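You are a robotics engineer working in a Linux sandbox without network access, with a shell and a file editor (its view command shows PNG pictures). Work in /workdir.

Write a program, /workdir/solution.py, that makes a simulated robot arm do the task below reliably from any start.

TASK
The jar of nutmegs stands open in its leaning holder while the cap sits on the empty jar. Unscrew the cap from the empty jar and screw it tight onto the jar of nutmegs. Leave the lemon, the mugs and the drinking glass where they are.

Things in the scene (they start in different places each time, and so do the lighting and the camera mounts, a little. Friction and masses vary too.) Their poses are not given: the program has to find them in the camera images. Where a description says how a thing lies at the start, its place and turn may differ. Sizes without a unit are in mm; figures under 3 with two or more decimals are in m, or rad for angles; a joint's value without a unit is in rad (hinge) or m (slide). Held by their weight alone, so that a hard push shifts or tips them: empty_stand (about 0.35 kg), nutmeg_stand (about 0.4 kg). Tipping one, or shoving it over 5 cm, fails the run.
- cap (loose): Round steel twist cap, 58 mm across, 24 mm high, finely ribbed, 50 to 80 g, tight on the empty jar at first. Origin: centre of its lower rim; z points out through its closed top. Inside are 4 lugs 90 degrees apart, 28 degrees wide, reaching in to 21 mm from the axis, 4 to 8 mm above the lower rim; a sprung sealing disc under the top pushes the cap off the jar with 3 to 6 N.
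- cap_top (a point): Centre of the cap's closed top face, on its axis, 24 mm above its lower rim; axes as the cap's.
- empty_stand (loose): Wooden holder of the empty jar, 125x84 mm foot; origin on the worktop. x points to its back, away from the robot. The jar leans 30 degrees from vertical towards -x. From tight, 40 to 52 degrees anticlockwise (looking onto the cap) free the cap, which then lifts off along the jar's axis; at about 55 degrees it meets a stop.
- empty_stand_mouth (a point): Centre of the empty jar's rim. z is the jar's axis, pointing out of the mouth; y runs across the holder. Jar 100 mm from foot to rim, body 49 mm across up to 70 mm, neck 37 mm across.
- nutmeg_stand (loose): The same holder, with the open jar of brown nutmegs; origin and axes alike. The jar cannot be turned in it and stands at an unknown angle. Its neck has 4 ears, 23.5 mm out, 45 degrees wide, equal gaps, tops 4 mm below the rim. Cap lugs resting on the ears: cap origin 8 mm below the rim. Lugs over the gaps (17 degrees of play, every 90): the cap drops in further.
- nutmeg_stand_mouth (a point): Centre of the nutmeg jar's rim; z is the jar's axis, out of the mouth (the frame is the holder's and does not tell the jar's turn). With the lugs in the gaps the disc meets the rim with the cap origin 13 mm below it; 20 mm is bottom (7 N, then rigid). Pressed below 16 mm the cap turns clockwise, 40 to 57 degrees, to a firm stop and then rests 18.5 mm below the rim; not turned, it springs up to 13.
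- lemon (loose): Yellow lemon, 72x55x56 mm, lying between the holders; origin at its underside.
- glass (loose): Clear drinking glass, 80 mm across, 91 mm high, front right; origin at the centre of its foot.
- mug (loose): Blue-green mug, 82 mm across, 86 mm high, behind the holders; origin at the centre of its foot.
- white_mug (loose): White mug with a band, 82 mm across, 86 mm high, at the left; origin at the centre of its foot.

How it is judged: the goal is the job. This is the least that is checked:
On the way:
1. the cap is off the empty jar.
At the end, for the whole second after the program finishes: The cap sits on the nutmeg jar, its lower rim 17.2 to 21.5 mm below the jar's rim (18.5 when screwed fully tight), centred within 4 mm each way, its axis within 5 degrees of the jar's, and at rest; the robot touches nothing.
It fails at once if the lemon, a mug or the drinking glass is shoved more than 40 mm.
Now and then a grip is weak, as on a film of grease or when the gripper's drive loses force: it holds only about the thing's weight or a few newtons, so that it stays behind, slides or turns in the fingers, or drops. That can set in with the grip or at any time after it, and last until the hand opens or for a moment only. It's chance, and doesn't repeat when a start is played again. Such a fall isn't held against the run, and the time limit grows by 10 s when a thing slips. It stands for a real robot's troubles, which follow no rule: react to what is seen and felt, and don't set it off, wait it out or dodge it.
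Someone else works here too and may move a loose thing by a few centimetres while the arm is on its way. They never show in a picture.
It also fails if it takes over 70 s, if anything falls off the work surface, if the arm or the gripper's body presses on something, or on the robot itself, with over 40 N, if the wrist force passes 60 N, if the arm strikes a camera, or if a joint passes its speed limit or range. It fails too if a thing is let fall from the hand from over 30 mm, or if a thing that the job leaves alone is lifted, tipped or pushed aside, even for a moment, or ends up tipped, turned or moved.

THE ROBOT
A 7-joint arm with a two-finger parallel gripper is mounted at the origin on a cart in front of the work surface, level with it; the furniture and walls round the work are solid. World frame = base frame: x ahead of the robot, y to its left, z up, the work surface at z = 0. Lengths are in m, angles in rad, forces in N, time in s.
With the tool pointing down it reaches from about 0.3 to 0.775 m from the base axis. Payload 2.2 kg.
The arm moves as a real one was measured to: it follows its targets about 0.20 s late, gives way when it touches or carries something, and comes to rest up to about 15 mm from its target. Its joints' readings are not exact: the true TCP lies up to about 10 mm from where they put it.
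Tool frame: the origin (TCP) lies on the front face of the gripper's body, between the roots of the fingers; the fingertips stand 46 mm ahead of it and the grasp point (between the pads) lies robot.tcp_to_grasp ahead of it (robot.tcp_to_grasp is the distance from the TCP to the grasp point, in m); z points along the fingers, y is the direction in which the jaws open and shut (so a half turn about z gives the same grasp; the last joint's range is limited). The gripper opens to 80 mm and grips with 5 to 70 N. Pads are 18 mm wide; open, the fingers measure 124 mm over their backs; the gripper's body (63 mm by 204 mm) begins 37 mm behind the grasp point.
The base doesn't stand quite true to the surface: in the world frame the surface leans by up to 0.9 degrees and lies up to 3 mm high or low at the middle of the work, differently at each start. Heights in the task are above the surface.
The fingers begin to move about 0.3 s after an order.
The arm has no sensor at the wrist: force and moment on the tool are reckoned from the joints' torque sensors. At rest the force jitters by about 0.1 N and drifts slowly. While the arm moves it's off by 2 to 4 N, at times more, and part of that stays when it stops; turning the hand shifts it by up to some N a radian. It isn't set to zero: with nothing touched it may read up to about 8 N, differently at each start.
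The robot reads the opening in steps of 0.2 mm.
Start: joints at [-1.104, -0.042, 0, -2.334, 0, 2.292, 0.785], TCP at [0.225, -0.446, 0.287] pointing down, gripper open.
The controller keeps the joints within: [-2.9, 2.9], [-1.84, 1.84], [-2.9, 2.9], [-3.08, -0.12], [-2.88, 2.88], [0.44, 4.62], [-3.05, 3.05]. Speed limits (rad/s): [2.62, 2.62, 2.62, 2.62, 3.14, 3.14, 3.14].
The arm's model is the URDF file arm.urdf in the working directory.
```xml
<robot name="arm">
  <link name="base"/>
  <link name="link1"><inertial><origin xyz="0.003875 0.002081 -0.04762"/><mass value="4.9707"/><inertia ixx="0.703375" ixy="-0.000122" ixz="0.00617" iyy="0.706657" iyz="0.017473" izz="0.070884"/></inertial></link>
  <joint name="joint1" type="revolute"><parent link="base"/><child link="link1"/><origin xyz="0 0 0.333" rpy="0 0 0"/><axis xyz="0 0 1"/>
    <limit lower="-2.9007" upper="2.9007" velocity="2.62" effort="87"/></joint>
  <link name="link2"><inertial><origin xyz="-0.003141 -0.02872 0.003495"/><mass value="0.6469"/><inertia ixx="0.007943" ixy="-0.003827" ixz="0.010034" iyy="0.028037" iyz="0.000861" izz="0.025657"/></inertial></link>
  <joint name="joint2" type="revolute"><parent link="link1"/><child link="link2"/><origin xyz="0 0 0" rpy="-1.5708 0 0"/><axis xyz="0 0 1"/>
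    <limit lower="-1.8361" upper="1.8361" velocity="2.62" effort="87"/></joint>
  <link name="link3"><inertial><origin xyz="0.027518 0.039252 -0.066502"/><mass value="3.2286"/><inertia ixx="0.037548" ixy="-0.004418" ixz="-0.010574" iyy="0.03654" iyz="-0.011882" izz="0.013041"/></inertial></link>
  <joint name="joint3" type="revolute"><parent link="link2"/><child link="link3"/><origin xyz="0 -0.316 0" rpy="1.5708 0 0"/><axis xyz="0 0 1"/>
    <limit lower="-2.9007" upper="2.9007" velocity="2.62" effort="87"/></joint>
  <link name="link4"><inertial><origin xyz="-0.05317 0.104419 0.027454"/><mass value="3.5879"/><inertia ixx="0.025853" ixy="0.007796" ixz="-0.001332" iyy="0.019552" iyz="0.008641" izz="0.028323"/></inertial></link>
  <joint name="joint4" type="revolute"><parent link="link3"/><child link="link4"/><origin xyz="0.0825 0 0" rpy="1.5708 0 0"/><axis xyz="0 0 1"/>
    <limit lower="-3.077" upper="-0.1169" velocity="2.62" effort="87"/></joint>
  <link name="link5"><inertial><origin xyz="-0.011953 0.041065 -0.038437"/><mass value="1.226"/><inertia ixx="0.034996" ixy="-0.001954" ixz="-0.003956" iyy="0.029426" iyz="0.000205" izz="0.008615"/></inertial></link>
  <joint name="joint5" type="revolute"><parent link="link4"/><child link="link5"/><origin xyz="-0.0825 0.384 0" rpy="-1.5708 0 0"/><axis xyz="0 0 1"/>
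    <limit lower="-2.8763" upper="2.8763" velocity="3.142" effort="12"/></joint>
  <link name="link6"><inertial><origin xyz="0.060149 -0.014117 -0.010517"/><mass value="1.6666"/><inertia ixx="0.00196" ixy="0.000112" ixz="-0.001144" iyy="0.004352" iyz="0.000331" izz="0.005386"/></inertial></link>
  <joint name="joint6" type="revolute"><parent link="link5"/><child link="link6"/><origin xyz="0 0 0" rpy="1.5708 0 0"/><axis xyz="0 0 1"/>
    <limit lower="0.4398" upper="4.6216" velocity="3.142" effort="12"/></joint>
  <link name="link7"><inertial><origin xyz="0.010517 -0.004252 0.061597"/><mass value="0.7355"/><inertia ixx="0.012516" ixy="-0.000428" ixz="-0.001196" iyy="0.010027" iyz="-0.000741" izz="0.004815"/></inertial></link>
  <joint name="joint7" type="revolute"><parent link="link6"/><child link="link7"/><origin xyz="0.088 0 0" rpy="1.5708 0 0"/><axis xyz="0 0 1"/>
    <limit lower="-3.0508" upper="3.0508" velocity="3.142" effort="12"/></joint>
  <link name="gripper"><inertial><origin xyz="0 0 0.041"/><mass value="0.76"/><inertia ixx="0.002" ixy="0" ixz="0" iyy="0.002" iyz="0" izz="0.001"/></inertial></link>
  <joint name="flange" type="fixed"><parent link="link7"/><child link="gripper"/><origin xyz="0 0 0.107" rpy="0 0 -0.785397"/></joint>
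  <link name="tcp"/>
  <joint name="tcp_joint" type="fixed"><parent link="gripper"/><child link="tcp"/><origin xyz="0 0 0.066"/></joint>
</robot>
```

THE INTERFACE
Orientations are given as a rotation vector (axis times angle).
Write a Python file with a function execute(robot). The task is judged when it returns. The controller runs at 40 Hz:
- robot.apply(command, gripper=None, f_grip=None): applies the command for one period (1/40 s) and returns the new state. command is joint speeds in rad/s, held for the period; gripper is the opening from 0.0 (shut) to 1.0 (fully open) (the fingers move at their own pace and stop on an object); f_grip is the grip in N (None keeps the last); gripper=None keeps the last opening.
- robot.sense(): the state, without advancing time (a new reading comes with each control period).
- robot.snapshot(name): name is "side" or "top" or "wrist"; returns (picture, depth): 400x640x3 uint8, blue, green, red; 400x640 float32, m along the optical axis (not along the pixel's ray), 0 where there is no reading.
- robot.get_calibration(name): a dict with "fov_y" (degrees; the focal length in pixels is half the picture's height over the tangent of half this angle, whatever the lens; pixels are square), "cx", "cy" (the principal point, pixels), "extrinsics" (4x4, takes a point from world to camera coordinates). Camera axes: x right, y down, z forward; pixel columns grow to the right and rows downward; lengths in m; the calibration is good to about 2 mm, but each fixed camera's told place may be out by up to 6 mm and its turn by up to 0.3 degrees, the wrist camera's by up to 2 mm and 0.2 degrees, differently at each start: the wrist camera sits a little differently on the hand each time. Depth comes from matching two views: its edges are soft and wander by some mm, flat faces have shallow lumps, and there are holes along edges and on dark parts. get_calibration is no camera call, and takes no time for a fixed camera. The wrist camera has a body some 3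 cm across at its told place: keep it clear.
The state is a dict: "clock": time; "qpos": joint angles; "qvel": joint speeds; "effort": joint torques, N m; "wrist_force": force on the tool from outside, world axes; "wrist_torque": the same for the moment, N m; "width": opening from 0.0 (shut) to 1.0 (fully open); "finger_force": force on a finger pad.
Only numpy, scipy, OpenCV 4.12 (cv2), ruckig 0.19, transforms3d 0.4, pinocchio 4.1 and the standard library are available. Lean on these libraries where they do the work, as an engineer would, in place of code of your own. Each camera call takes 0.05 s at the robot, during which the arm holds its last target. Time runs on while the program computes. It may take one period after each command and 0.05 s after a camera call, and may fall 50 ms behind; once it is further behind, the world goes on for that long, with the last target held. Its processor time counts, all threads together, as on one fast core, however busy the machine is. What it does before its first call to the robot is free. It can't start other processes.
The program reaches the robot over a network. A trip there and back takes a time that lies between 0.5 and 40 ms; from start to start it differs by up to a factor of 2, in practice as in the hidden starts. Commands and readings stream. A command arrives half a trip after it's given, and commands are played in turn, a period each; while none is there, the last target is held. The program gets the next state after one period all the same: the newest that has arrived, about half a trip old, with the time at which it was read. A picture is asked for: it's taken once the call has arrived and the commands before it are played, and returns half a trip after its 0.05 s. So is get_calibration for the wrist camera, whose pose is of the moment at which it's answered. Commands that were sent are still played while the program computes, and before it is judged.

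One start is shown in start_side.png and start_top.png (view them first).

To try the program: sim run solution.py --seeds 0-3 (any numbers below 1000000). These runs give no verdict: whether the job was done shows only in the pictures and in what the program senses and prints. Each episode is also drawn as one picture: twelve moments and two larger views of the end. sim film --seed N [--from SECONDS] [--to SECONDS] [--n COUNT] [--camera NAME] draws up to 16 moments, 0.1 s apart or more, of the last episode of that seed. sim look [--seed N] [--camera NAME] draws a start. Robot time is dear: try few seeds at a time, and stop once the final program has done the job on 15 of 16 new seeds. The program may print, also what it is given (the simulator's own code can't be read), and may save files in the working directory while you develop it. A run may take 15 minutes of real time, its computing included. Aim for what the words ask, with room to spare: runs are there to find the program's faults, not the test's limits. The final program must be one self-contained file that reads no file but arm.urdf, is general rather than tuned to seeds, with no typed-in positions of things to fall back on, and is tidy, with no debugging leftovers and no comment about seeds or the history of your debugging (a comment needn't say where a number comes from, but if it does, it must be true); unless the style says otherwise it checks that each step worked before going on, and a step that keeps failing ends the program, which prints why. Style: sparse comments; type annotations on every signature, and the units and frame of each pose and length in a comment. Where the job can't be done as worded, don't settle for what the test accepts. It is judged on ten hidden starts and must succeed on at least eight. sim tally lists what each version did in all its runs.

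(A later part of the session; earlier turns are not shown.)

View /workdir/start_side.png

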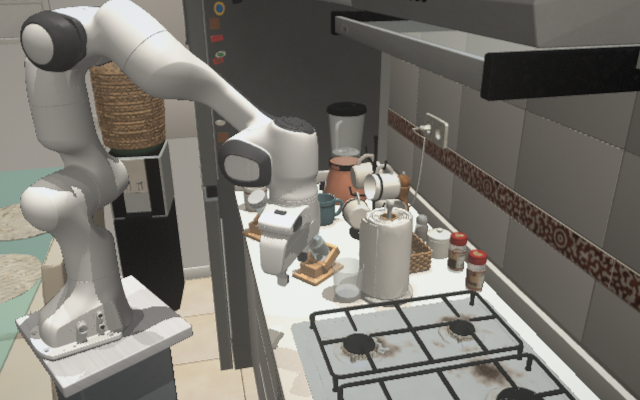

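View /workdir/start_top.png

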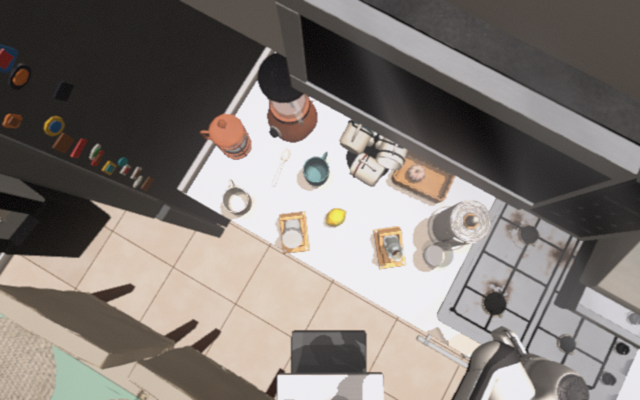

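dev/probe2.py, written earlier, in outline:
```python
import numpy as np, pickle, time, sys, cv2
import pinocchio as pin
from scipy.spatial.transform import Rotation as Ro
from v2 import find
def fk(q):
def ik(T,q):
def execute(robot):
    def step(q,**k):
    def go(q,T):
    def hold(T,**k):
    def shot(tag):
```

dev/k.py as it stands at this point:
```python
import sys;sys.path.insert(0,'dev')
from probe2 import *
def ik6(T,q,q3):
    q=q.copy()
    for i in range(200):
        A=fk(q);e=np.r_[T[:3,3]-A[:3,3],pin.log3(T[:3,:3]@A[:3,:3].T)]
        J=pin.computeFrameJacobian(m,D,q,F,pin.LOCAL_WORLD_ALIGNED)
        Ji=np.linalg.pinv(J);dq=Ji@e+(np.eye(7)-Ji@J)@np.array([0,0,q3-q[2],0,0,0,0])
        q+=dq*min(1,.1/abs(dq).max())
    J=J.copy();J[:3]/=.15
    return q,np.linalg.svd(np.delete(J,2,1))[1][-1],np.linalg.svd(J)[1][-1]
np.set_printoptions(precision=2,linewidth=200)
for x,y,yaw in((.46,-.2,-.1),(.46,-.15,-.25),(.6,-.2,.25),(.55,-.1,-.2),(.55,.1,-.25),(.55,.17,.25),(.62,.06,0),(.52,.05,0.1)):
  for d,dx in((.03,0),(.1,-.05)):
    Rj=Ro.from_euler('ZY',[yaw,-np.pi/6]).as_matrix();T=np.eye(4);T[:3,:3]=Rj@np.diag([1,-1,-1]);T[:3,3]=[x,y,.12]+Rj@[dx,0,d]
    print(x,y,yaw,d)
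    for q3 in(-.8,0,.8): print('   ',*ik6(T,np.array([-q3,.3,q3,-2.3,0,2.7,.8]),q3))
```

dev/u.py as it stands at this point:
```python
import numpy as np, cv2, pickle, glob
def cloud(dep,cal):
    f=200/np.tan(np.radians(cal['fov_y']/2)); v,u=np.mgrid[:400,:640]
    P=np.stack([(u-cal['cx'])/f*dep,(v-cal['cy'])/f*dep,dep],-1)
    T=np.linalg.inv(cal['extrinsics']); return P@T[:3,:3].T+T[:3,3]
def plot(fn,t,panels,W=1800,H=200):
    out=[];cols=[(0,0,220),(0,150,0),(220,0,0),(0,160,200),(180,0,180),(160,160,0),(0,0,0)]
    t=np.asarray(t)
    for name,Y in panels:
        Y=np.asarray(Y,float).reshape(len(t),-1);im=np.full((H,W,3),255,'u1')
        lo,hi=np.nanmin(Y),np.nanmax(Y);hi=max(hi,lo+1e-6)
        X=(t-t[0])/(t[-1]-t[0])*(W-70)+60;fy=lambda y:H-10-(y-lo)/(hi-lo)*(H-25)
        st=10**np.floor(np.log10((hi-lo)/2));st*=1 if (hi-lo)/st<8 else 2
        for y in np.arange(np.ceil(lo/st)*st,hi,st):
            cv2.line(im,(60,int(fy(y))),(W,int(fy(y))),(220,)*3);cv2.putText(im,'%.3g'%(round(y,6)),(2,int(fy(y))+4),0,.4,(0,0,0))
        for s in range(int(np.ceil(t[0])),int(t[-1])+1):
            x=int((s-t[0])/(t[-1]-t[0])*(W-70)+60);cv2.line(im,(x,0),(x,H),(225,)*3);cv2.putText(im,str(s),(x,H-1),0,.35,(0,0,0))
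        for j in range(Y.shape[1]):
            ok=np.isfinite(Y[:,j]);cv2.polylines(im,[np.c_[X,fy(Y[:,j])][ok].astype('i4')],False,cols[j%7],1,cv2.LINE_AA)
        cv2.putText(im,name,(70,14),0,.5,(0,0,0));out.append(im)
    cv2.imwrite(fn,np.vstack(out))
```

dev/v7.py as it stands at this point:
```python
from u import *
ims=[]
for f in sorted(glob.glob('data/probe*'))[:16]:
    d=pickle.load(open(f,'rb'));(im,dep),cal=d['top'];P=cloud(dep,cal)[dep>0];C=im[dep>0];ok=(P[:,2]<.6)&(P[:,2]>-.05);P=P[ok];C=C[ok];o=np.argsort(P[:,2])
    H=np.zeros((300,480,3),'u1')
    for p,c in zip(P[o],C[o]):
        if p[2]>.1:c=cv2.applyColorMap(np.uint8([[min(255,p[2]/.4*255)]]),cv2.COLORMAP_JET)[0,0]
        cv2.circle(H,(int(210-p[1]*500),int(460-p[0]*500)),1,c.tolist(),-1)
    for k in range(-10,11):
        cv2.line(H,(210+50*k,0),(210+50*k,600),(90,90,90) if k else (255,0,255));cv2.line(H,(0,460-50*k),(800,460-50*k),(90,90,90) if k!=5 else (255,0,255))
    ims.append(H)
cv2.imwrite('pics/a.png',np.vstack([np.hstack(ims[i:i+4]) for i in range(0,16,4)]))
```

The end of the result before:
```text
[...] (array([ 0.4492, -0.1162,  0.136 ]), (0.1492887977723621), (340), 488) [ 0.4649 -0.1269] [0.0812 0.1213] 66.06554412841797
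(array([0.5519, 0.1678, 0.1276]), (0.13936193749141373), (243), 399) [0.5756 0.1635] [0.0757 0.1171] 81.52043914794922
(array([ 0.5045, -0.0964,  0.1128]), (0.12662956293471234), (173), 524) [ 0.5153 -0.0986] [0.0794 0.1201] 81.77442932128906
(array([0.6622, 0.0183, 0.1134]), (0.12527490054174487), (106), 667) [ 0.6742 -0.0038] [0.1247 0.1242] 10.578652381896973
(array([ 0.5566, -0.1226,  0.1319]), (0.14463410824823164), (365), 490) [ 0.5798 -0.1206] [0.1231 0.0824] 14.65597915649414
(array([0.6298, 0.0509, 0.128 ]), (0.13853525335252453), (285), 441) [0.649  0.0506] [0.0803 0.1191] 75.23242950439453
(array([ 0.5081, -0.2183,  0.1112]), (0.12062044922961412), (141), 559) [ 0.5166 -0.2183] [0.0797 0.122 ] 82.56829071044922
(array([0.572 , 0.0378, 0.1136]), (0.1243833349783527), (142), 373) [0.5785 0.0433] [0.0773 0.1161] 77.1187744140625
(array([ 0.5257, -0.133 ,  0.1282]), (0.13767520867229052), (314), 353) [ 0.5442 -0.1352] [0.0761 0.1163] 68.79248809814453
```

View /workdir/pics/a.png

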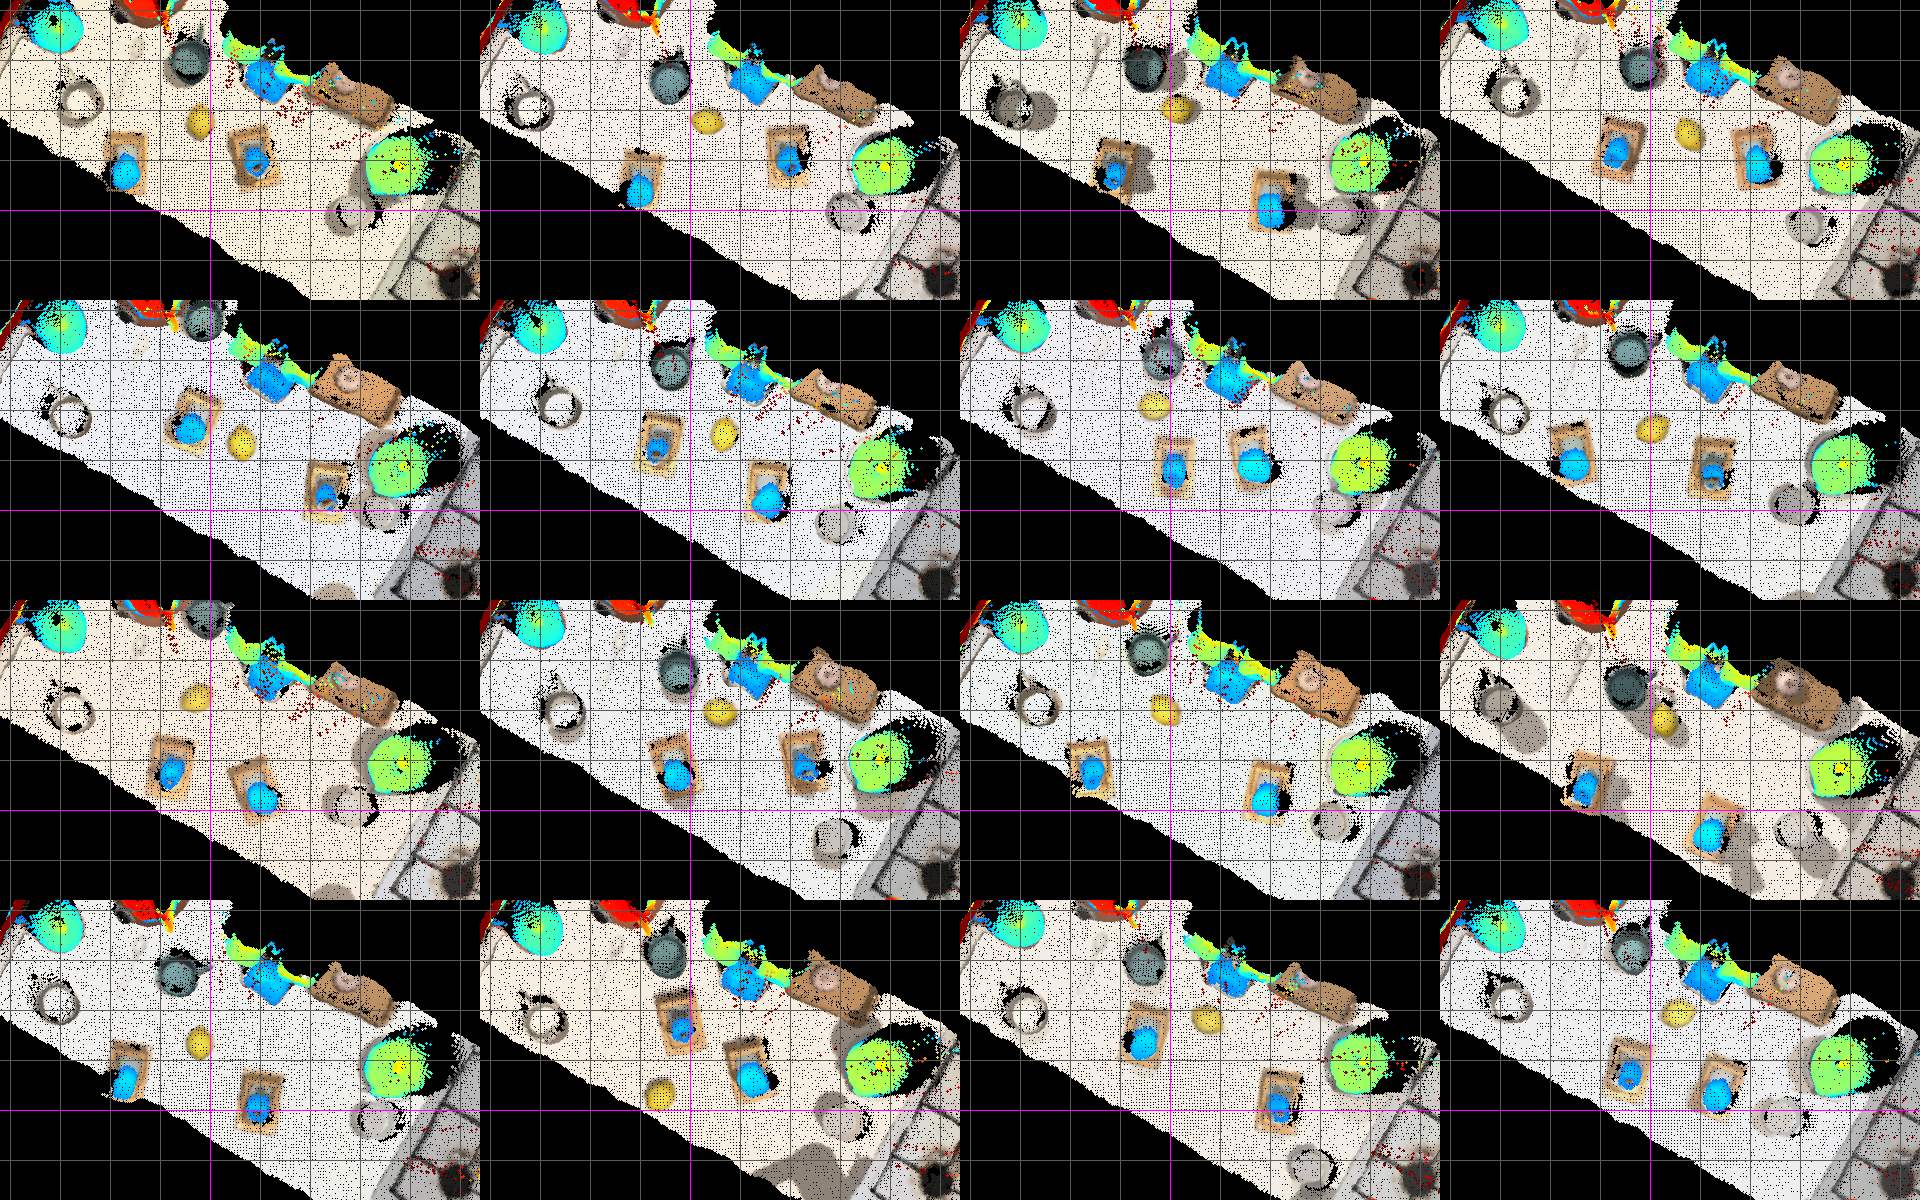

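```bash
cd /workdir; cat > dev/k.py <<'E'
import sys;sys.path.insert(0,'dev')
from probe2 import *
E=m.getFrameId('link4');W=m.getFrameId('link6')
def swivel(q):
    fk(q);s=np.array([0,0,.333]);w=D.oMf[W].translation-s;e=D.oMf[E].translation-s
    w/=np.linalg.norm(w);l=np.cross([0,0,1],w);l/=np.linalg.norm(l);return np.arctan2(e@l,e@np.cross(w,l))
def ik6(T,q,sw):
    q=q.copy()
    for i in range(100):
        s0=swivel(q);g=np.array([swivel(q+1e-5*d)-s0 for d in np.eye(7)])/1e-5
        A=fk(q);e=np.r_[T[:3,3]-A[:3,3],pin.log3(T[:3,:3]@A[:3,:3].T),sw-s0]
        J=pin.computeFrameJacobian(m,D,q,F,pin.LOCAL_WORLD_ALIGNED)
        dq=np.linalg.pinv(np.vstack([J,g]))@e
        q+=dq*min(1,.15/abs(dq).max())
    Ji=np.linalg.pinv(J)
    return q,np.linalg.norm(Ji[:,:3],2),np.linalg.norm(Ji[:,3:],2),abs(e).max()<1e-3
np.set_printoptions(precision=2,linewidth=200)
for x,y,yaw in((.45,-.12,-.4),(.5,-.22,-.13),(.58,-.22,.15),(.52,-.1,.35),(.54,.13,-.25),(.57,.16,.15),(.66,.03,-.25),(.56,0.03,0.3)):
  for d,dx in((.07,-.02),):
    Rj=Ro.from_euler('ZY',[yaw,-np.pi/6]).as_matrix();T=np.eye(4);T[:3,:3]=Rj@np.diag([1,-1,-1]);T[:3,3]=[x,y,.135]+Rj@[dx,0,d]
    print(x,y,yaw,d)
    for sw in(-1.1,-.8,-.5,0,.5,.8,1.1):
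        q,a,b,ok=ik6(T,np.array([sw*1.5,.7,-sw*1.2,-2.3,np.sign(sw)*1.4,2.5,.8-np.sign(sw)*1.2]),sw);print('   ',sw,q,'%.1f %.1f'%(a,b),ok)
E
python3 dev/k.py
```

```text
0.45 -0.12 -0.4 0.07
    -1.1 [-2.05  1.1   1.56 -2.75 -1.96  2.2   2.13] 6.5 1.9 True
    -0.8 [-2.04  0.8   1.56 -2.72 -1.9   2.46  2.24] 8.5 2.3 True
    -0.5 [-2.02  0.5   1.55 -2.69 -1.87  2.73  2.36] 12.6 3.2 True
    0 [-0.43  0.04  0.   -2.57 -2.11  3.16  2.87] 23.6 11.9 True
    0.5 [ 1.49  0.51 -1.43 -2.66  1.89  2.92 -0.46] 12.3 4.3 True
    0.8 [ 1.56  0.8  -1.48 -2.7   1.88  2.65 -0.3 ] 8.9 2.9 True
    1.1 [ 1.6   1.1  -1.49 -2.73  1.92  2.39 -0.19] 6.8 2.2 True
0.5 -0.22 -0.13 0.07
    -1.1 [-2.04  1.12  1.4  -2.47 -1.78  2.46  1.5 ] 5.6 2.3 True
    -0.8 [-1.96  0.84  1.3  -2.46 -1.68  2.72  1.56] 7.5 3.3 True
    -0.5 [-1.8   0.56  1.12 -2.45 -1.56  2.98  1.59] 12.2 5.6 True
    0 [-0.3   0.17  0.   -2.45  1.51  3.06 -0.87] 14.2 7.2 True
    0.5 [ 0.94  0.52 -1.28 -2.46  1.72  2.62 -0.83] 8.8 2.8 True
    0.8 [ 1.05  0.81 -1.42 -2.48  1.82  2.36 -0.77] 6.6 2.1 True
    1.1 [ 1.09  1.11 -1.49 -2.5   1.91  2.11 -0.69] 5.3 1.7 True
0.58 -0.22 0.15 0.07
    -1.1 [-1.8   1.16  1.32 -2.21 -1.51  2.52  1.05] 4.8 2.4 True
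    -0.8 [-1.69  0.89  1.17 -2.23 -1.29  2.77  0.99] 6.2 3.1 True
    -0.5 [-1.5   0.62  0.96 -2.29 -0.82  3.    0.7 ] 7.9 3.3 True
    0 [-0.34  0.31  0.   -2.25  1.13  2.88 -0.77] 7.3 4.2 True
    0.5 [ 0.63  0.58 -1.06 -2.21  1.55  2.47 -0.91] 6.3 2.3 True
    0.8 [ 0.8   0.84 -1.28 -2.22  1.71  2.22 -0.9 ] 5.6 1.9 True
    1.1 [ 0.88  1.12 -1.42 -2.23  1.85  1.98 -0.85] 4.8 1.6 True
0.52 -0.1 0.35 0.07
    -1.1 [-1.88  1.13  1.38 -2.49 -1.59  2.54  1.08] 6.0 2.5 True
    -0.8 [-1.8   0.84  1.29 -2.5  -1.43  2.81  1.05] 8.5 3.6 True
    -0.5 [-1.65  0.55  1.15 -2.55 -1.05  3.07  0.83] 12.4 4.2 True
    0 [-0.16  0.12  0.   -2.5   1.36  2.89 -1.02] 9.2 4.5 True
    0.5 [ 1.16  0.51 -1.37 -2.49  1.64  2.45 -1.06] 9.5 2.3 True
    0.8 [ 1.23  0.8  -1.47 -2.5   1.76  2.19 -1.03] 6.7 1.8 True
    1.1 [ 1.26  1.1  -1.53 -2.52  1.87  1.93 -0.97] 5.3 1.5 True
0.54 0.13 -0.25 0.07
    -1.1 [-1.17  1.11  1.5  -2.44 -1.88  1.97  2.46] 5.1 1.6 True
    -0.8 [-1.13  0.81  1.41 -2.43 -1.76  2.23  2.52] 6.4 1.9 True
    -0.5 [-1.02  0.53  1.27 -2.42 -1.64  2.49  2.56] 8.4 2.4 True
    0 [ 0.19  0.17  0.   -2.43 -1.33  2.92  2.5 ] 9.3 4.8 True
    0.5 [ 1.6   0.57 -1.08 -2.47  1.12  3.05  0.6 ] 11.7 4.5 True
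    0.8 [ 1.76  0.85 -1.26 -2.42  1.45  2.79  0.43] 7.8 3.5 True
    1.1 [ 1.85  1.13 -1.37 -2.42  1.62  2.53  0.41] 5.6 2.5 True
0.57 0.16 0.15 0.07
    -1.1 [-1.16  1.12  1.42 -2.36 -1.88  2.23  2.03] 4.9 1.9 True
    -0.8 [-1.08  0.84  1.31 -2.34 -1.78  2.48  2.11] 6.0 2.4 True
    -0.5 [-0.92  0.57  1.1  -2.32 -1.66  2.73  2.16] 7.4 3.3 True
    0 [ 0.12  0.27  0.   -2.35 -1.3   3.16  2.06] 18.9 10.2 True
    0.5 [ 1.49  0.59 -1.05 -2.32  1.58  2.88 -0.23] 8.9 4.4 True
    0.8 [ 1.67  0.85 -1.26 -2.33  1.71  2.63 -0.2 ] 6.2 2.9 True
    1.1 [ 1.76  1.13 -1.39 -2.35  1.82  2.38 -0.14] 5.0 2.2 True
0.66 0.03 -0.25 0.07
    -1.1 [-1.17  1.14  1.37 -2.12 -1.85  2.13  2.15] 4.8 1.8 True
    -0.8 [-1.07  0.88  1.2  -2.11 -1.7   2.37  2.2 ] 5.3 2.1 True
    -0.5 [-0.88  0.63  0.94 -2.11 -1.53  2.61  2.21] 5.7 2.7 True
    0 [-0.02  0.39  0.   -2.16 -1.    3.    1.98] 8.6 5.2 True
    0.5 [ 1.05  0.67 -0.88 -2.14  1.15  2.93  0.34] 7.5 3.9 True
    0.8 [ 1.25  0.91 -1.14 -2.11  1.45  2.7   0.21] 5.5 3.0 True
    1.1 [ 1.36  1.17 -1.31 -2.11  1.64  2.46  0.21] 4.8 2.3 True
0.56 0.03 0.3 0.07
    -1.1 [-1.53  1.13  1.39 -2.43 -1.79  2.44  1.55] 5.4 2.3 True
    -0.8 [-1.45  0.84  1.29 -2.42 -1.69  2.7   1.61] 7.0 3.2 True
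    -0.5 [-1.28  0.57  1.09 -2.41 -1.56  2.96  1.64] 11.1 5.2 True
    0 [ 0.18  0.2   0.   -2.41  1.47  3.08 -0.79] 15.0 7.7 True
    0.5 [ 1.35  0.54 -1.22 -2.42  1.71  2.65 -0.77] 8.2 2.9 True
    0.8 [ 1.48  0.82 -1.38 -2.43  1.81  2.39 -0.71] 6.4 2.2 True
    1.1 [ 1.54  1.11 -1.47 -2.45  1.91  2.14 -0.63] 5.2 1.8 True
```

```bash
cd /workdir; cat > dev/p_head.py <<'E'
"""Move a twist cap from the empty jar to the jar of nutmegs.

Units are m, rad, N and s. A pose is a 4x4 matrix in the base frame unless its comment names another.
Jar and cap poses have z along the axis, out of the mouth; turns about it are positive anticlockwise.
"""
from __future__ import annotations

from collections import deque
from dataclasses import dataclass
from typing import Any, Callable

import cv2
import numpy as np
import pinocchio as pin
from scipy.optimize import least_squares
from scipy.spatial import cKDTree
from scipy.spatial.transform import Rotation

Array = np.ndarray
DEG = np.pi / 180
UP = np.array([0.0, 0.0, 1.0])

# Lengths in m; depths are of the cap's lower rim below the jar's rim, along the jar's axis.
CAP_RADIUS, CAP_HEIGHT = 0.029, 0.024
NECK_RADIUS, EAR_RADIUS, EAR_DROP = 0.0185, 0.0235, 0.004
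DEPTH_ON_EARS, DEPTH_SPRUNG, DEPTH_TIGHT, DEPTH_BOTTOM = 0.008, 0.013, 0.0185, 0.020
LEAN = 30 * DEG
EAR_PITCH = 90 * DEG


class Failure(Exception):
    """A step that cannot be completed."""


def pose(rotation: Array, position: Array) -> Array:
    result = np.eye(4)
    result[:3, :3], result[:3, 3] = rotation, position
    return result


def shift(x: float = 0.0, y: float = 0.0, z: float = 0.0) -> Array:
    return pose(np.eye(3), np.array([x, y, z]))


def turn(angle: float) -> Array:
    return pose(pin.utils.rotate("z", float(angle)), np.zeros(3))


def local(frame: Array, points: Array) -> Array:
    """Base-frame points (m) expressed in `frame`."""
    return (points - frame[:3, 3].astype(points.dtype)) @ frame[:3, :3].astype(points.dtype)


def frame_on(axis: Array, origin: Array, x_hint: Array) -> Array:
    y = np.cross(axis, x_hint)
    y /= np.linalg.norm(y)
    return pose(np.column_stack([np.cross(y, axis), y, axis]), origin)


def wrap(angle: Any, period: float) -> Any:
    return (angle + period / 2) % period - period / 2


def angle_about(frame: Array, direction: Array) -> float:
    """Angle from the frame's x to a base-frame direction, about the frame's z."""
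    return float(np.arctan2(direction @ frame[:3, 1], direction @ frame[:3, 0]))


def jar_frame(origin: Array, yaw: float, up: Array = UP) -> Array:
    """Pose of a jar's mouth whose holder heads `yaw` on a worktop with normal `up`."""
    level = frame_on(up, origin, np.array([np.cos(yaw), np.sin(yaw), 0.0]))
    return level @ pose(pin.utils.rotate("y", -LEAN), np.zeros(3))


def heading(jar: Array) -> float:
    return float(np.arctan2(-jar[0, 1], jar[1, 1]))


def fit_plane(points: Array, toward: Array, tolerance: float) -> tuple[Array, Array]:
    """Centroid (m) and unit normal of the plane on which most points lie."""
    kept = points = points.astype(float)
    for _ in range(4):
        centre = kept.mean(axis=0)
        normal = np.linalg.eigh(np.cov(kept.T))[1][:, 0]
        distance = np.abs((points - centre) @ normal)
        kept = points[distance <= max(tolerance, np.median(distance))]
    return centre, normal * np.sign(normal @ toward)


E
cat > dev/p_vision.py <<'E'
class View:
    """One colour and depth picture, with each pixel's base-frame point (m)."""

    def __init__(self, image: Array, depth: Array, calibration: dict[str, Any]) -> None:
        self.image, self.depth, self.valid = image, depth, depth > 0
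        self.focal = depth.shape[0] / 2 / np.tan(calibration["fov_y"] * DEG / 2)
        self.principal = np.array([calibration["cx"], calibration["cy"]])
        self.camera = np.linalg.inv(calibration["extrinsics"])
        u = ((np.arange(depth.shape[1]) - self.principal[0]) / self.focal).astype(np.float32)
        v = ((np.arange(depth.shape[0]) - self.principal[1]) / self.focal).astype(np.float32)
        self.points = cv2.transform(cv2.merge([u * depth, v[:, None] * depth, depth]), self.camera[:3])
        hsv = cv2.cvtColor(image, cv2.COLOR_BGR2HSV)
        self.wood = cv2.inRange(hsv, (6, 85, 25), (22, 255, 255)) > 0
        self.grey = cv2.cvtColor(image, cv2.COLOR_BGR2GRAY).astype(np.float32)

    def coordinates(self, frame: Array) -> Array:
        return cv2.transform(self.points, np.linalg.inv(frame)[:3])

    def rectify(self, layer: Array, frame: Array, half: float, step: float) -> tuple[Array, Array, Array]:
        """Resample a layer on the frame's xy plane (NaN outside the picture); also x and y (m, in frame)."""
        axis = np.arange(-half, half + step / 2, step)
        x, y = np.meshgrid(axis, axis)
        relative = np.linalg.inv(self.camera) @ frame
        rays = x[..., None] * relative[:3, 0] + y[..., None] * relative[:3, 1] + relative[:3, 3]
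        pixels = (rays[..., :2] / rays[..., 2:] * self.focal + self.principal).astype(np.float32)
        return cv2.remap(layer.astype(np.float32), pixels, None, cv2.INTER_LINEAR, borderValue=np.nan), x, y

    def relief(self, frame: Array, half: float, step: float) -> tuple[Array, Array, Array]:
        """Height (m) over the frame's xy plane of what is seen through each of its cells."""
        height = np.where(self.valid, self.coordinates(frame)[..., 2], np.float32(-1))
        closed = cv2.morphologyEx(height, cv2.MORPH_CLOSE, np.ones((3, 3), np.uint8))
        return self.rectify(np.where(self.valid, height, closed), frame, half, step)


def line_direction(x: Array, y: Array, values: Array, angles: Array, width: float) -> tuple[float, float]:
    """The angle of the normal to the strongest straight lines in `values`, and how far it stands out."""
    def score(angle: float) -> float:
        across = (x * np.cos(angle) + y * np.sin(angle)) / width
        across -= across.min()
        cell = across.astype(int)
        share = (across - cell) * values
        size = cell.max() + 2
        return float(np.sum((np.bincount(cell, values - share, size) + np.bincount(cell + 1, share, size)) ** 2))

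    scores = np.array([score(a) for a in angles])
    fine = angles[scores.argmax()] + np.linspace(-1, 1, 9) * (angles[1] - angles[0])
    return float(max(fine, key=score)), float(scores.max() / (np.median(scores) + 1e-9))


def holder_yaw(view: View, mouth: Array, guess: float, spread: float) -> float:
    """Heading of the holder under `mouth` (m, base frame), from the level edges that run across it."""
    offset = view.coordinates(turn(guess) + shift(*mouth) - np.eye(4))
    holder = (view.valid & view.wood & (np.abs(offset[..., 0] - 0.02) < 0.085) & (np.abs(offset[..., 1]) < 0.06)
              & (offset[..., 2] > -0.15) & (offset[..., 2] < -0.03))
    if holder.sum() < 50:
        return guess
    level = pose(turn(guess)[:3, :3], np.median(view.points[holder], axis=0))
    step = float(np.median(view.depth[holder])) / view.focal
    grey, x, y = view.rectify(np.log(view.grey + 20), level, 0.13, min(step, 0.0015))
    near = view.rectify(cv2.dilate(holder.astype(np.uint8), np.ones((5, 5))), level, 0.13, min(step, 0.0015))[0]
    edges = cv2.Sobel(grey, cv2.CV_32F, 1, 0)
    use = (near > 0.5) & np.isfinite(edges)
    angles = np.arange(-spread, spread + DEG, 2 * DEG)
    return guess + line_direction(x[use], y[use], edges[use], angles, step)[0]


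def find_holders(view: View) -> tuple[list[Array], Array]:
    """Rough poses of the jars' tops in the overhead view, the taller first, and the worktop's pose."""
    points = view.points[::4, ::4][view.valid[::4, ::4]]
    worktop = frame_on(*fit_plane(points[np.abs(points[:, 2]) < 0.025], UP, 0.004)[::-1], np.eye(3)[0])
    height = np.where(view.valid, view.coordinates(worktop)[..., 2], -1.0)
    wood = view.points[view.wood & (height > -0.01) & (height < 0.11)]
    tall = cv2.morphologyEx(((height > 0.095) & (height < 0.6)).astype(np.uint8), cv2.MORPH_CLOSE, np.ones((3, 3)))
    count, labels, stats, _ = cv2.connectedComponentsWithStats(tall)
    found = []
    for label in range(1, count):
        if not 60 < stats[label, cv2.CC_STAT_AREA] < 900:
            continue
        blob = (labels == label) & (height > 0.095)
        top = np.percentile(height[blob], 85)
        centre = np.median(view.points[blob], axis=0).astype(float)
        around = wood[:, :2] - centre[:2]
        close = np.linalg.norm(around, axis=1) < 0.065
        sides = np.unique(np.floor(np.arctan2(around[close, 1], around[close, 0]) / (30 * DEG)))
        if top < 0.17 and len(sides) >= 8:
            found.append((close.sum(), top, centre))
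    jars = []
    for _, _, centre in sorted(sorted(found, key=lambda f: -f[0])[:2], key=lambda f: -f[1]):
        centre[2] += MOUTH_HEIGHT - local(worktop, centre)[2]
        jar = jar_frame(centre, holder_yaw(view, centre, 0.0, 40 * DEG))
        jar[:2, 3] -= 0.01 * np.array([jar[1, 1], -jar[0, 1]])
        jars.append(jar)
    return jars, worktop


def cap_grain(view: View, top: Array) -> float | None:
    """Direction (mod pi, about the frame's z) across the brush marks on the cap's top face."""
    grey, x, y = view.rectify(view.grey, top, CAP_RADIUS, 0.0005)
    face = (np.abs(view.relief(top, CAP_RADIUS, 0.0005)[0]) < 0.002) & (np.hypot(x, y) < CAP_RADIUS - 0.003)
    face = cv2.erode(face.astype(np.uint8), np.ones((3, 3))) > 0
    if face.sum() < 1000:
        return None
    grey = np.log(np.where(face, grey, 1.0) + 5).astype(np.float32) * face
    detail = grey - cv2.GaussianBlur(grey, None, 3) / (cv2.GaussianBlur(face.astype(np.float32), None, 3) + 1e-9)
    limit = 3 * np.median(np.abs(detail[face]))
    angle, contrast = line_direction(x[face], y[face], np.clip(detail[face], -limit, limit),
                                     np.arange(-90, 90, 2) * DEG, 0.0007)
    return angle if contrast > 3 else None


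def fit_disc(view: View, patch: Array, guess: Array) -> Array | None:
    """Pose of the cap's top face through the points `patch`, if their plane ends in a circle of its size."""
    centre, normal = fit_plane(patch, guess[:3, 2], 0.001)
    plane = frame_on(normal, centre, guess[:3, 0])
    height, x, y = view.relief(plane, 0.055, 0.0005)
    face = cv2.morphologyEx((np.abs(height) < 0.002).astype(np.uint8), cv2.MORPH_OPEN, np.ones((5, 5)))
    outlines = cv2.findContours(face, cv2.RETR_EXTERNAL, cv2.CHAIN_APPROX_NONE)[0]
    if not outlines:
        return None
    column, row = max(outlines, key=cv2.contourArea)[:, 0].T
    hidden = cv2.dilate((~(height < 0.003)).astype(np.uint8), np.ones((9, 9))) > 0
    edge = np.column_stack([x[row, column], y[row, column]])[~hidden[row, column]]
    if len(edge) < 60:
        return None

    def misfit(middle: Array) -> Array:
        return np.linalg.norm(edge - middle, axis=1) - CAP_FACE_RADIUS

    middle = least_squares(misfit, np.zeros(2), loss="soft_l1", f_scale=0.001).x
    fit = least_squares(misfit, middle, loss="cauchy", f_scale=0.0006)
    return plane @ shift(*fit.x) if np.mean(np.abs(fit.fun) < 0.0015) > 0.6 else None


def find_cap(view: View, guess: Array, reach: float, tilt: float = 25 * DEG) -> Array | None:
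    """Pose of the cap's top face, within `reach` (m) and `tilt` of `guess`, whose x it keeps."""
    weight = cv2.blur(view.valid.astype(np.float32), (7, 7))[::3, ::3]
    smooth = cv2.blur(view.points * view.valid[..., None], (7, 7))[::3, ::3] / (weight[..., None] + 1e-6)
    normals = np.cross(cv2.Sobel(smooth, cv2.CV_32F, 0, 1), cv2.Sobel(smooth, cv2.CV_32F, 1, 0))
    cell_area = np.linalg.norm(normals, axis=2) / 64 + 1e-12
    flat = ((normals @ guess[:3, 2] / (64 * cell_area) > np.cos(tilt)) & (weight > 0.8) & ~view.wood[::3, ::3]
            & (np.linalg.norm(smooth - guess[:3, 3], axis=2) < reach + CAP_RADIUS))
    count, labels = cv2.connectedComponents(flat.astype(np.uint8), connectivity=4)
    area = np.bincount(labels.ravel(), cell_area.ravel(), count) / (np.pi * CAP_RADIUS ** 2)
    for label in sorted(range(1, count), key=lambda k: -area[k]):
        if 0.15 < area[label] < 1.2:
            top = fit_disc(view, smooth[labels == label], guess)
            if top is not None and np.linalg.norm(top[:3, 3] - guess[:3, 3]) < reach:
                return top
    return None


def mouth_outline(x: Array, y: Array, phase: float) -> Array:
    """Signed distance (m, positive inside) to the outline of the neck and its ears."""
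    radius = np.hypot(x, y)
    aside = np.abs(wrap(np.arctan2(y, x) - phase, EAR_PITCH))
    return np.maximum(NECK_RADIUS - radius, np.minimum(EAR_RADIUS - radius, (EAR_PITCH / 4 - aside) * radius))


def fit_mouth(view: View, guess: Array, phase: float | None = None) -> tuple[Array, float] | None:
    """Refine the pose of an open jar's rim; also the angle of its ears, which is kept if given."""
    mouth = guess
    for half in (0.04, 0.03):
        height, x, y = view.relief(mouth @ shift(z=-EAR_DROP), half, 0.0005)
        known = cv2.erode((height < 0.012).astype(np.uint8), np.ones((9, 9))) > 0
        solid = cv2.GaussianBlur((height > -0.004).astype(np.float32), None, 1)
        x, y, solid = x[known], y[known], solid[known]
        if np.sum(solid > 0.5) < 200:
            return None

        def misfit(p: Array, blur: float, every: int) -> Array:
            dx, dy = x[::every] - p[0], y[::every] - p[1]
            outline = mouth_outline(dx, dy, p[2] / EAR_RADIUS if phase is None else phase)
            trusted = np.clip((np.hypot(dx, dy) - NECK_RADIUS + 0.003) / 0.001, 0, 1)
            return (np.clip(0.5 + (outline - 0.0003) / blur, 0, 1) - solid[::every]) * trusted

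        start = np.zeros(3)
        if phase is None:
            start[:2] = np.average(x, weights=solid), np.average(y, weights=solid)
            spokes = (x - start[0]) + 1j * (y - start[1])
            start[2] = np.angle(np.sum(solid * np.exp(4j * np.angle(spokes)))) / 4 * EAR_RADIUS
        start = least_squares(misfit, start, args=(0.005, 7), diff_step=None, max_nfev=12).x
        fit = least_squares(misfit, start, args=(0.002, 3), max_nfev=10)
        ears = fit.x[2] / EAR_RADIUS if phase is None else phase
        mouth = mouth @ shift(*fit.x[:2])
        points = local(mouth, view.points[view.valid])
        points = points[np.abs(points).max(axis=1) < 0.03]
        radius = np.hypot(points[:, 0], points[:, 1])
        on_ear = ((radius > NECK_RADIUS + 0.001) & (mouth_outline(points[:, 0], points[:, 1], ears) > 0.001)
                  & (np.abs(points[:, 2] + EAR_DROP) < 0.008))
        if on_ear.sum() < 30:
            return None
        ray = mouth[:3, 3] - view.camera[:3, 3]
        mouth = shift(*(ray / (ray @ mouth[:3, 2]) * (np.median(points[on_ear, 2]) + EAR_DROP))) @ mouth
    wrong = np.sum(np.abs(fit.fun) > 0.6) / np.sum(solid[::3] > 0.5)
    return (mouth, float(ears)) if wrong < 0.15 else None


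def find_mouth(view: View, guess: Array, up: Array, floor: Array | None = None) -> tuple[Array, float] | None:
    """Pose of an open jar's rim and the angle of its ears; it may have moved by some cm from `guess`."""
    offset = view.points - guess[:3, 3].astype(np.float32)
    near = view.valid & (np.hypot(offset[..., 0], offset[..., 1]) < 0.085) & (np.abs(offset[..., 2]) < 0.025)
    if floor is not None:
        near &= view.coordinates(floor)[..., 2] < 0
    count, labels, stats, _ = cv2.connectedComponentsWithStats(near.astype(np.uint8))
    blobs = [view.points[labels == k] for k in range(1, count) if stats[k, cv2.CC_STAT_AREA] > 500]
    if not blobs:
        return None
    blob = min(blobs, key=lambda b: np.linalg.norm(b.mean(axis=0) - guess[:3, 3]))
    rim = local(guess, blob.astype(float))
    level = np.percentile(rim[:, 2], 96)
    across = np.percentile(rim[rim[:, 2] > level - 0.008, :2], [2, 98], axis=0).mean(axis=0)
    centre = (guess @ shift(*across, level))[:3, 3]
    return fit_mouth(view, jar_frame(centre, holder_yaw(view, centre, heading(guess), 24 * DEG), up))


E
sed -i 's/^LEAN = 30/MOUTH_HEIGHT = 0.134  # of the rim'"'"'s centre over the worktop\nCAP_FACE_RADIUS = 0.0282  # as depth shows it, with rounded edges\nLEAN = 30/' dev/p_head.py
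cat dev/p_head.py dev/p_vision.py > dev/vis.py
cat > dev/t1.py <<'E'
from u import *
from vis import *
import time
cv2.setNumThreads(1)
np.set_printoptions(precision=1,suppress=True,linewidth=160)
for f in sorted(glob.glob('data/probe*')):
    d=pickle.load(open(f,'rb'));(im,dep),cal=d['top']
    t=time.time();j,w=find_holders(View(im,dep,cal));print([(x[:3,3]*1e3,round(heading(x)/DEG,1)) for x in j],w[:3,2]/DEG,w[2,3].round(4),round(time.time()-t,3))
for k,f in enumerate(sorted(glob.glob('data/p2*'))):
    top,shots,log=pickle.load(open(f,'rb'))
    j,w=find_holders(View(*top));print([(x[:3,3]*1e3,round(heading(x)/DEG,1)) for x in j])
    for tag,(im,dep),cal,s in shots[:10]:
        t=time.time();v=View(im,dep,cal)
        if tag[1]:
            c=find_cap(v,j[0],.07);t1=time.time()-t;g=cap_grain(v,c);t2=time.time()-t
            print(tag[0],c[:3,3]*1e3,np.arctan2(-c[1,2],-c[0,2])/DEG,holder_yaw(v,c[:3,3],heading(j[0]),.4)/DEG,g/DEG,t1,t2)
        else:
            r=find_mouth(v,j[1],UP);t1=time.time()-t
            print(tag[0],r and (r[0][:3,3]*1e3,heading(r[0])/DEG,r[1]/DEG),t1)
E
OMP_NUM_THREADS=1 python3 dev/t1.py
```

```text
[(array([562.9, 166.5, 133.2]), -4.0), (array([588.3, -93.2, 135.4]), 12.0)] [ 0.4  0.5 57.3] 0.0026 0.031
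[(array([524.1, 100.4, 134.5]), -10.0), (array([ 587. , -199. ,  139.3]), 3.0)] [-1.   0.7 57.3] 0.0035 0.024
[(array([ 488.4, -198.1,  135.6]), -5.5), (array([558.9, 111. , 135.6]), -11.5)] [-0.5  0.1 57.3] 0.0018 0.022
[(array([ 576.1, -213.4,  139.1]), 8.0), (array([602.8,  68.5, 137.2]), -14.5)] [-0.4  0.4 57.3] 0.0044 0.024
[(array([648.7,  41.1, 129.9]), -23.0), (array([ 516.7, -231.3,  130.1]), -6.5)] [-0.3  0.2 57.3] -0.0041 0.022
[(array([ 506.4, -154.8,  134.6]), -4.0), (array([611.3,  67.9, 130.7]), -12.0)] [ 0.4  0.8 57.3] 0.0004 0.026
[(array([ 573.8, -170. ,  147.4]), 10.5), (array([566.9,  -8.5, 145.8]), -4.0)] [ 0.2  0.6 57.3] 0.0131 0.019
[(array([578.8, 147.5, 131.3]), 9.0), (array([ 561.4, -126.3,  131.4]), -6.5)] [-1.   0.1 57.3] -0.0032 0.021
[(array([ 512.4, -105.4,  139.2]), 20.5), (array([565.2,  77.1, 138.6]), -9.5)] [ 0.1  0.2 57.3] 0.0054 0.02
[(array([557.6,  23.9, 132.6]), 16.0), (array([ 575.7, -227.2,  137.2]), 7.5)] [ 0.2  1.  57.3] 0.0022 0.021
[(array([ 506.8, -187. ,  144.9]), -10.5), (array([563.9, 152.8, 140. ]), 7.5)] [-0.   0.8 57.3] 0.0108 0.021
[(array([ 440.2, -112.3,  141.3]), -24.0), (array([533.7, 130.5, 137.8]), -15.0)] [-0.2  0.9 57.3] 0.0084 0.024
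[(array([542.2, 169.4, 134.4]), -10.5), (array([494.4, -95.2, 138. ]), -8.0)] [-0.8  0.9 57.3] 0.0054 0.022
[(array([ 547.7, -124.8,  138.6]), 12.5), (array([650.2,  13.9, 137.1]), 11.5)] [-0.6  1.  57.3] 0.0053 0.022
[(array([620.4,  52.9, 133.3]), -12.5), (array([ 497.7, -216.1,  135.4]), -7.0)] [-0.1  0.5 57.3] 0.0009 0.022
[(array([ 517.6, -129.4,  134.2]), -21.5), (array([557.9,  41. , 134.2]), -13.0)] [-0.3  0.1 57.3] 0.0002 0.022
[(array([ 576.1, -213.4,  139.1]), 8.0), (array([602.8,  68.5, 137.2]), -14.5)]
far [ 575.1 -222.   139.9] 7.701877848412756 9.581688194767134 1.4999999999999993 0.024690866470336914 0.03402447700500488
axial [ 573.3 -221.6  138.3] 7.88185060003291 9.581688194767134 1.4999999999999993 0.02216362953186035 0.031569480895996094
near [ 574.9 -222.2  139.5] 7.681021535307419 9.581688194767134 1.4999999999999993 0.014948844909667969 0.02415323257446289
roll [ 575.2 -221.8  139.8] 7.652702307471654 9.581688194767134 1.4999999999999993 0.014937877655029297 0.02440667152404785
far2 [ 575.2 -222.9  139.9] 7.590104086532266 9.581688194767134 1.4999999999999993 0.014461755752563477 0.023869752883911133
far (array([595.2,  71. , 136.9]), -12.49999999999997, 26.161124014452376) 0.0907905101776123
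axial (array([593. ,  72.2, 135.3]), -12.49999999999997, 25.87526252295728) 0.09910440444946289
near (array([593.7,  70.7, 136. ]), -12.99999999999997, 26.738495237780192) 0.1015472412109375
roll (array([594. ,  70.8, 136.1]), -12.99999999999997, 26.194075036918203) 0.10689115524291992
far2 (array([594.8,  71.1, 136.7]), -12.99999999999997, 26.426553617953452) 0.09489011764526367
[(array([562.9, 166.5, 133.2]), -4.0), (array([588.3, -93.2, 135.4]), 12.0)]
far (array([ 587.5, -107.1,  133.9]), 14.00000000000007, 3.407117634563964) 0.08108782768249512
axial (array([ 585.8, -105.8,  132.8]), 14.00000000000007, 3.0474013452330975) 0.08708000183105469
near (array([ 586.7, -106.7,  133.7]), 14.00000000000007, 3.127151286603977) 0.09648656845092773
roll (array([ 586.5, -106.9,  133.4]), 14.00000000000007, 3.252659168778313) 0.09691476821899414
far2 (array([ 587.4, -107.3,  133.9]), 14.00000000000007, 3.2836875160055845) 0.08650684356689453
far [574.4 167.1 139.2] -1.6931020814504862 -1.9183118052328834 2.500000000000001 0.013603687286376953 0.02304553985595703
axial [572.1 167.6 137.6] -1.3274666768243393 -1.4183118052328834 2.500000000000001 0.013709306716918945 0.023000717163085938
near [572.8 166.5 138.3] -1.5751432155772733 -1.4183118052328834 2.500000000000001 0.01346135139465332 0.02303338050842285
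roll [572.3 166.7 137.9] -1.7620791108701481 -1.4183118052328834 2.500000000000001 0.0135498046875 0.02290654182434082
far2 [574.1 167.  139.1] -1.5098235225336667 -1.9183118052328834 2.500000000000001 0.013451576232910156 0.023085355758666992
```

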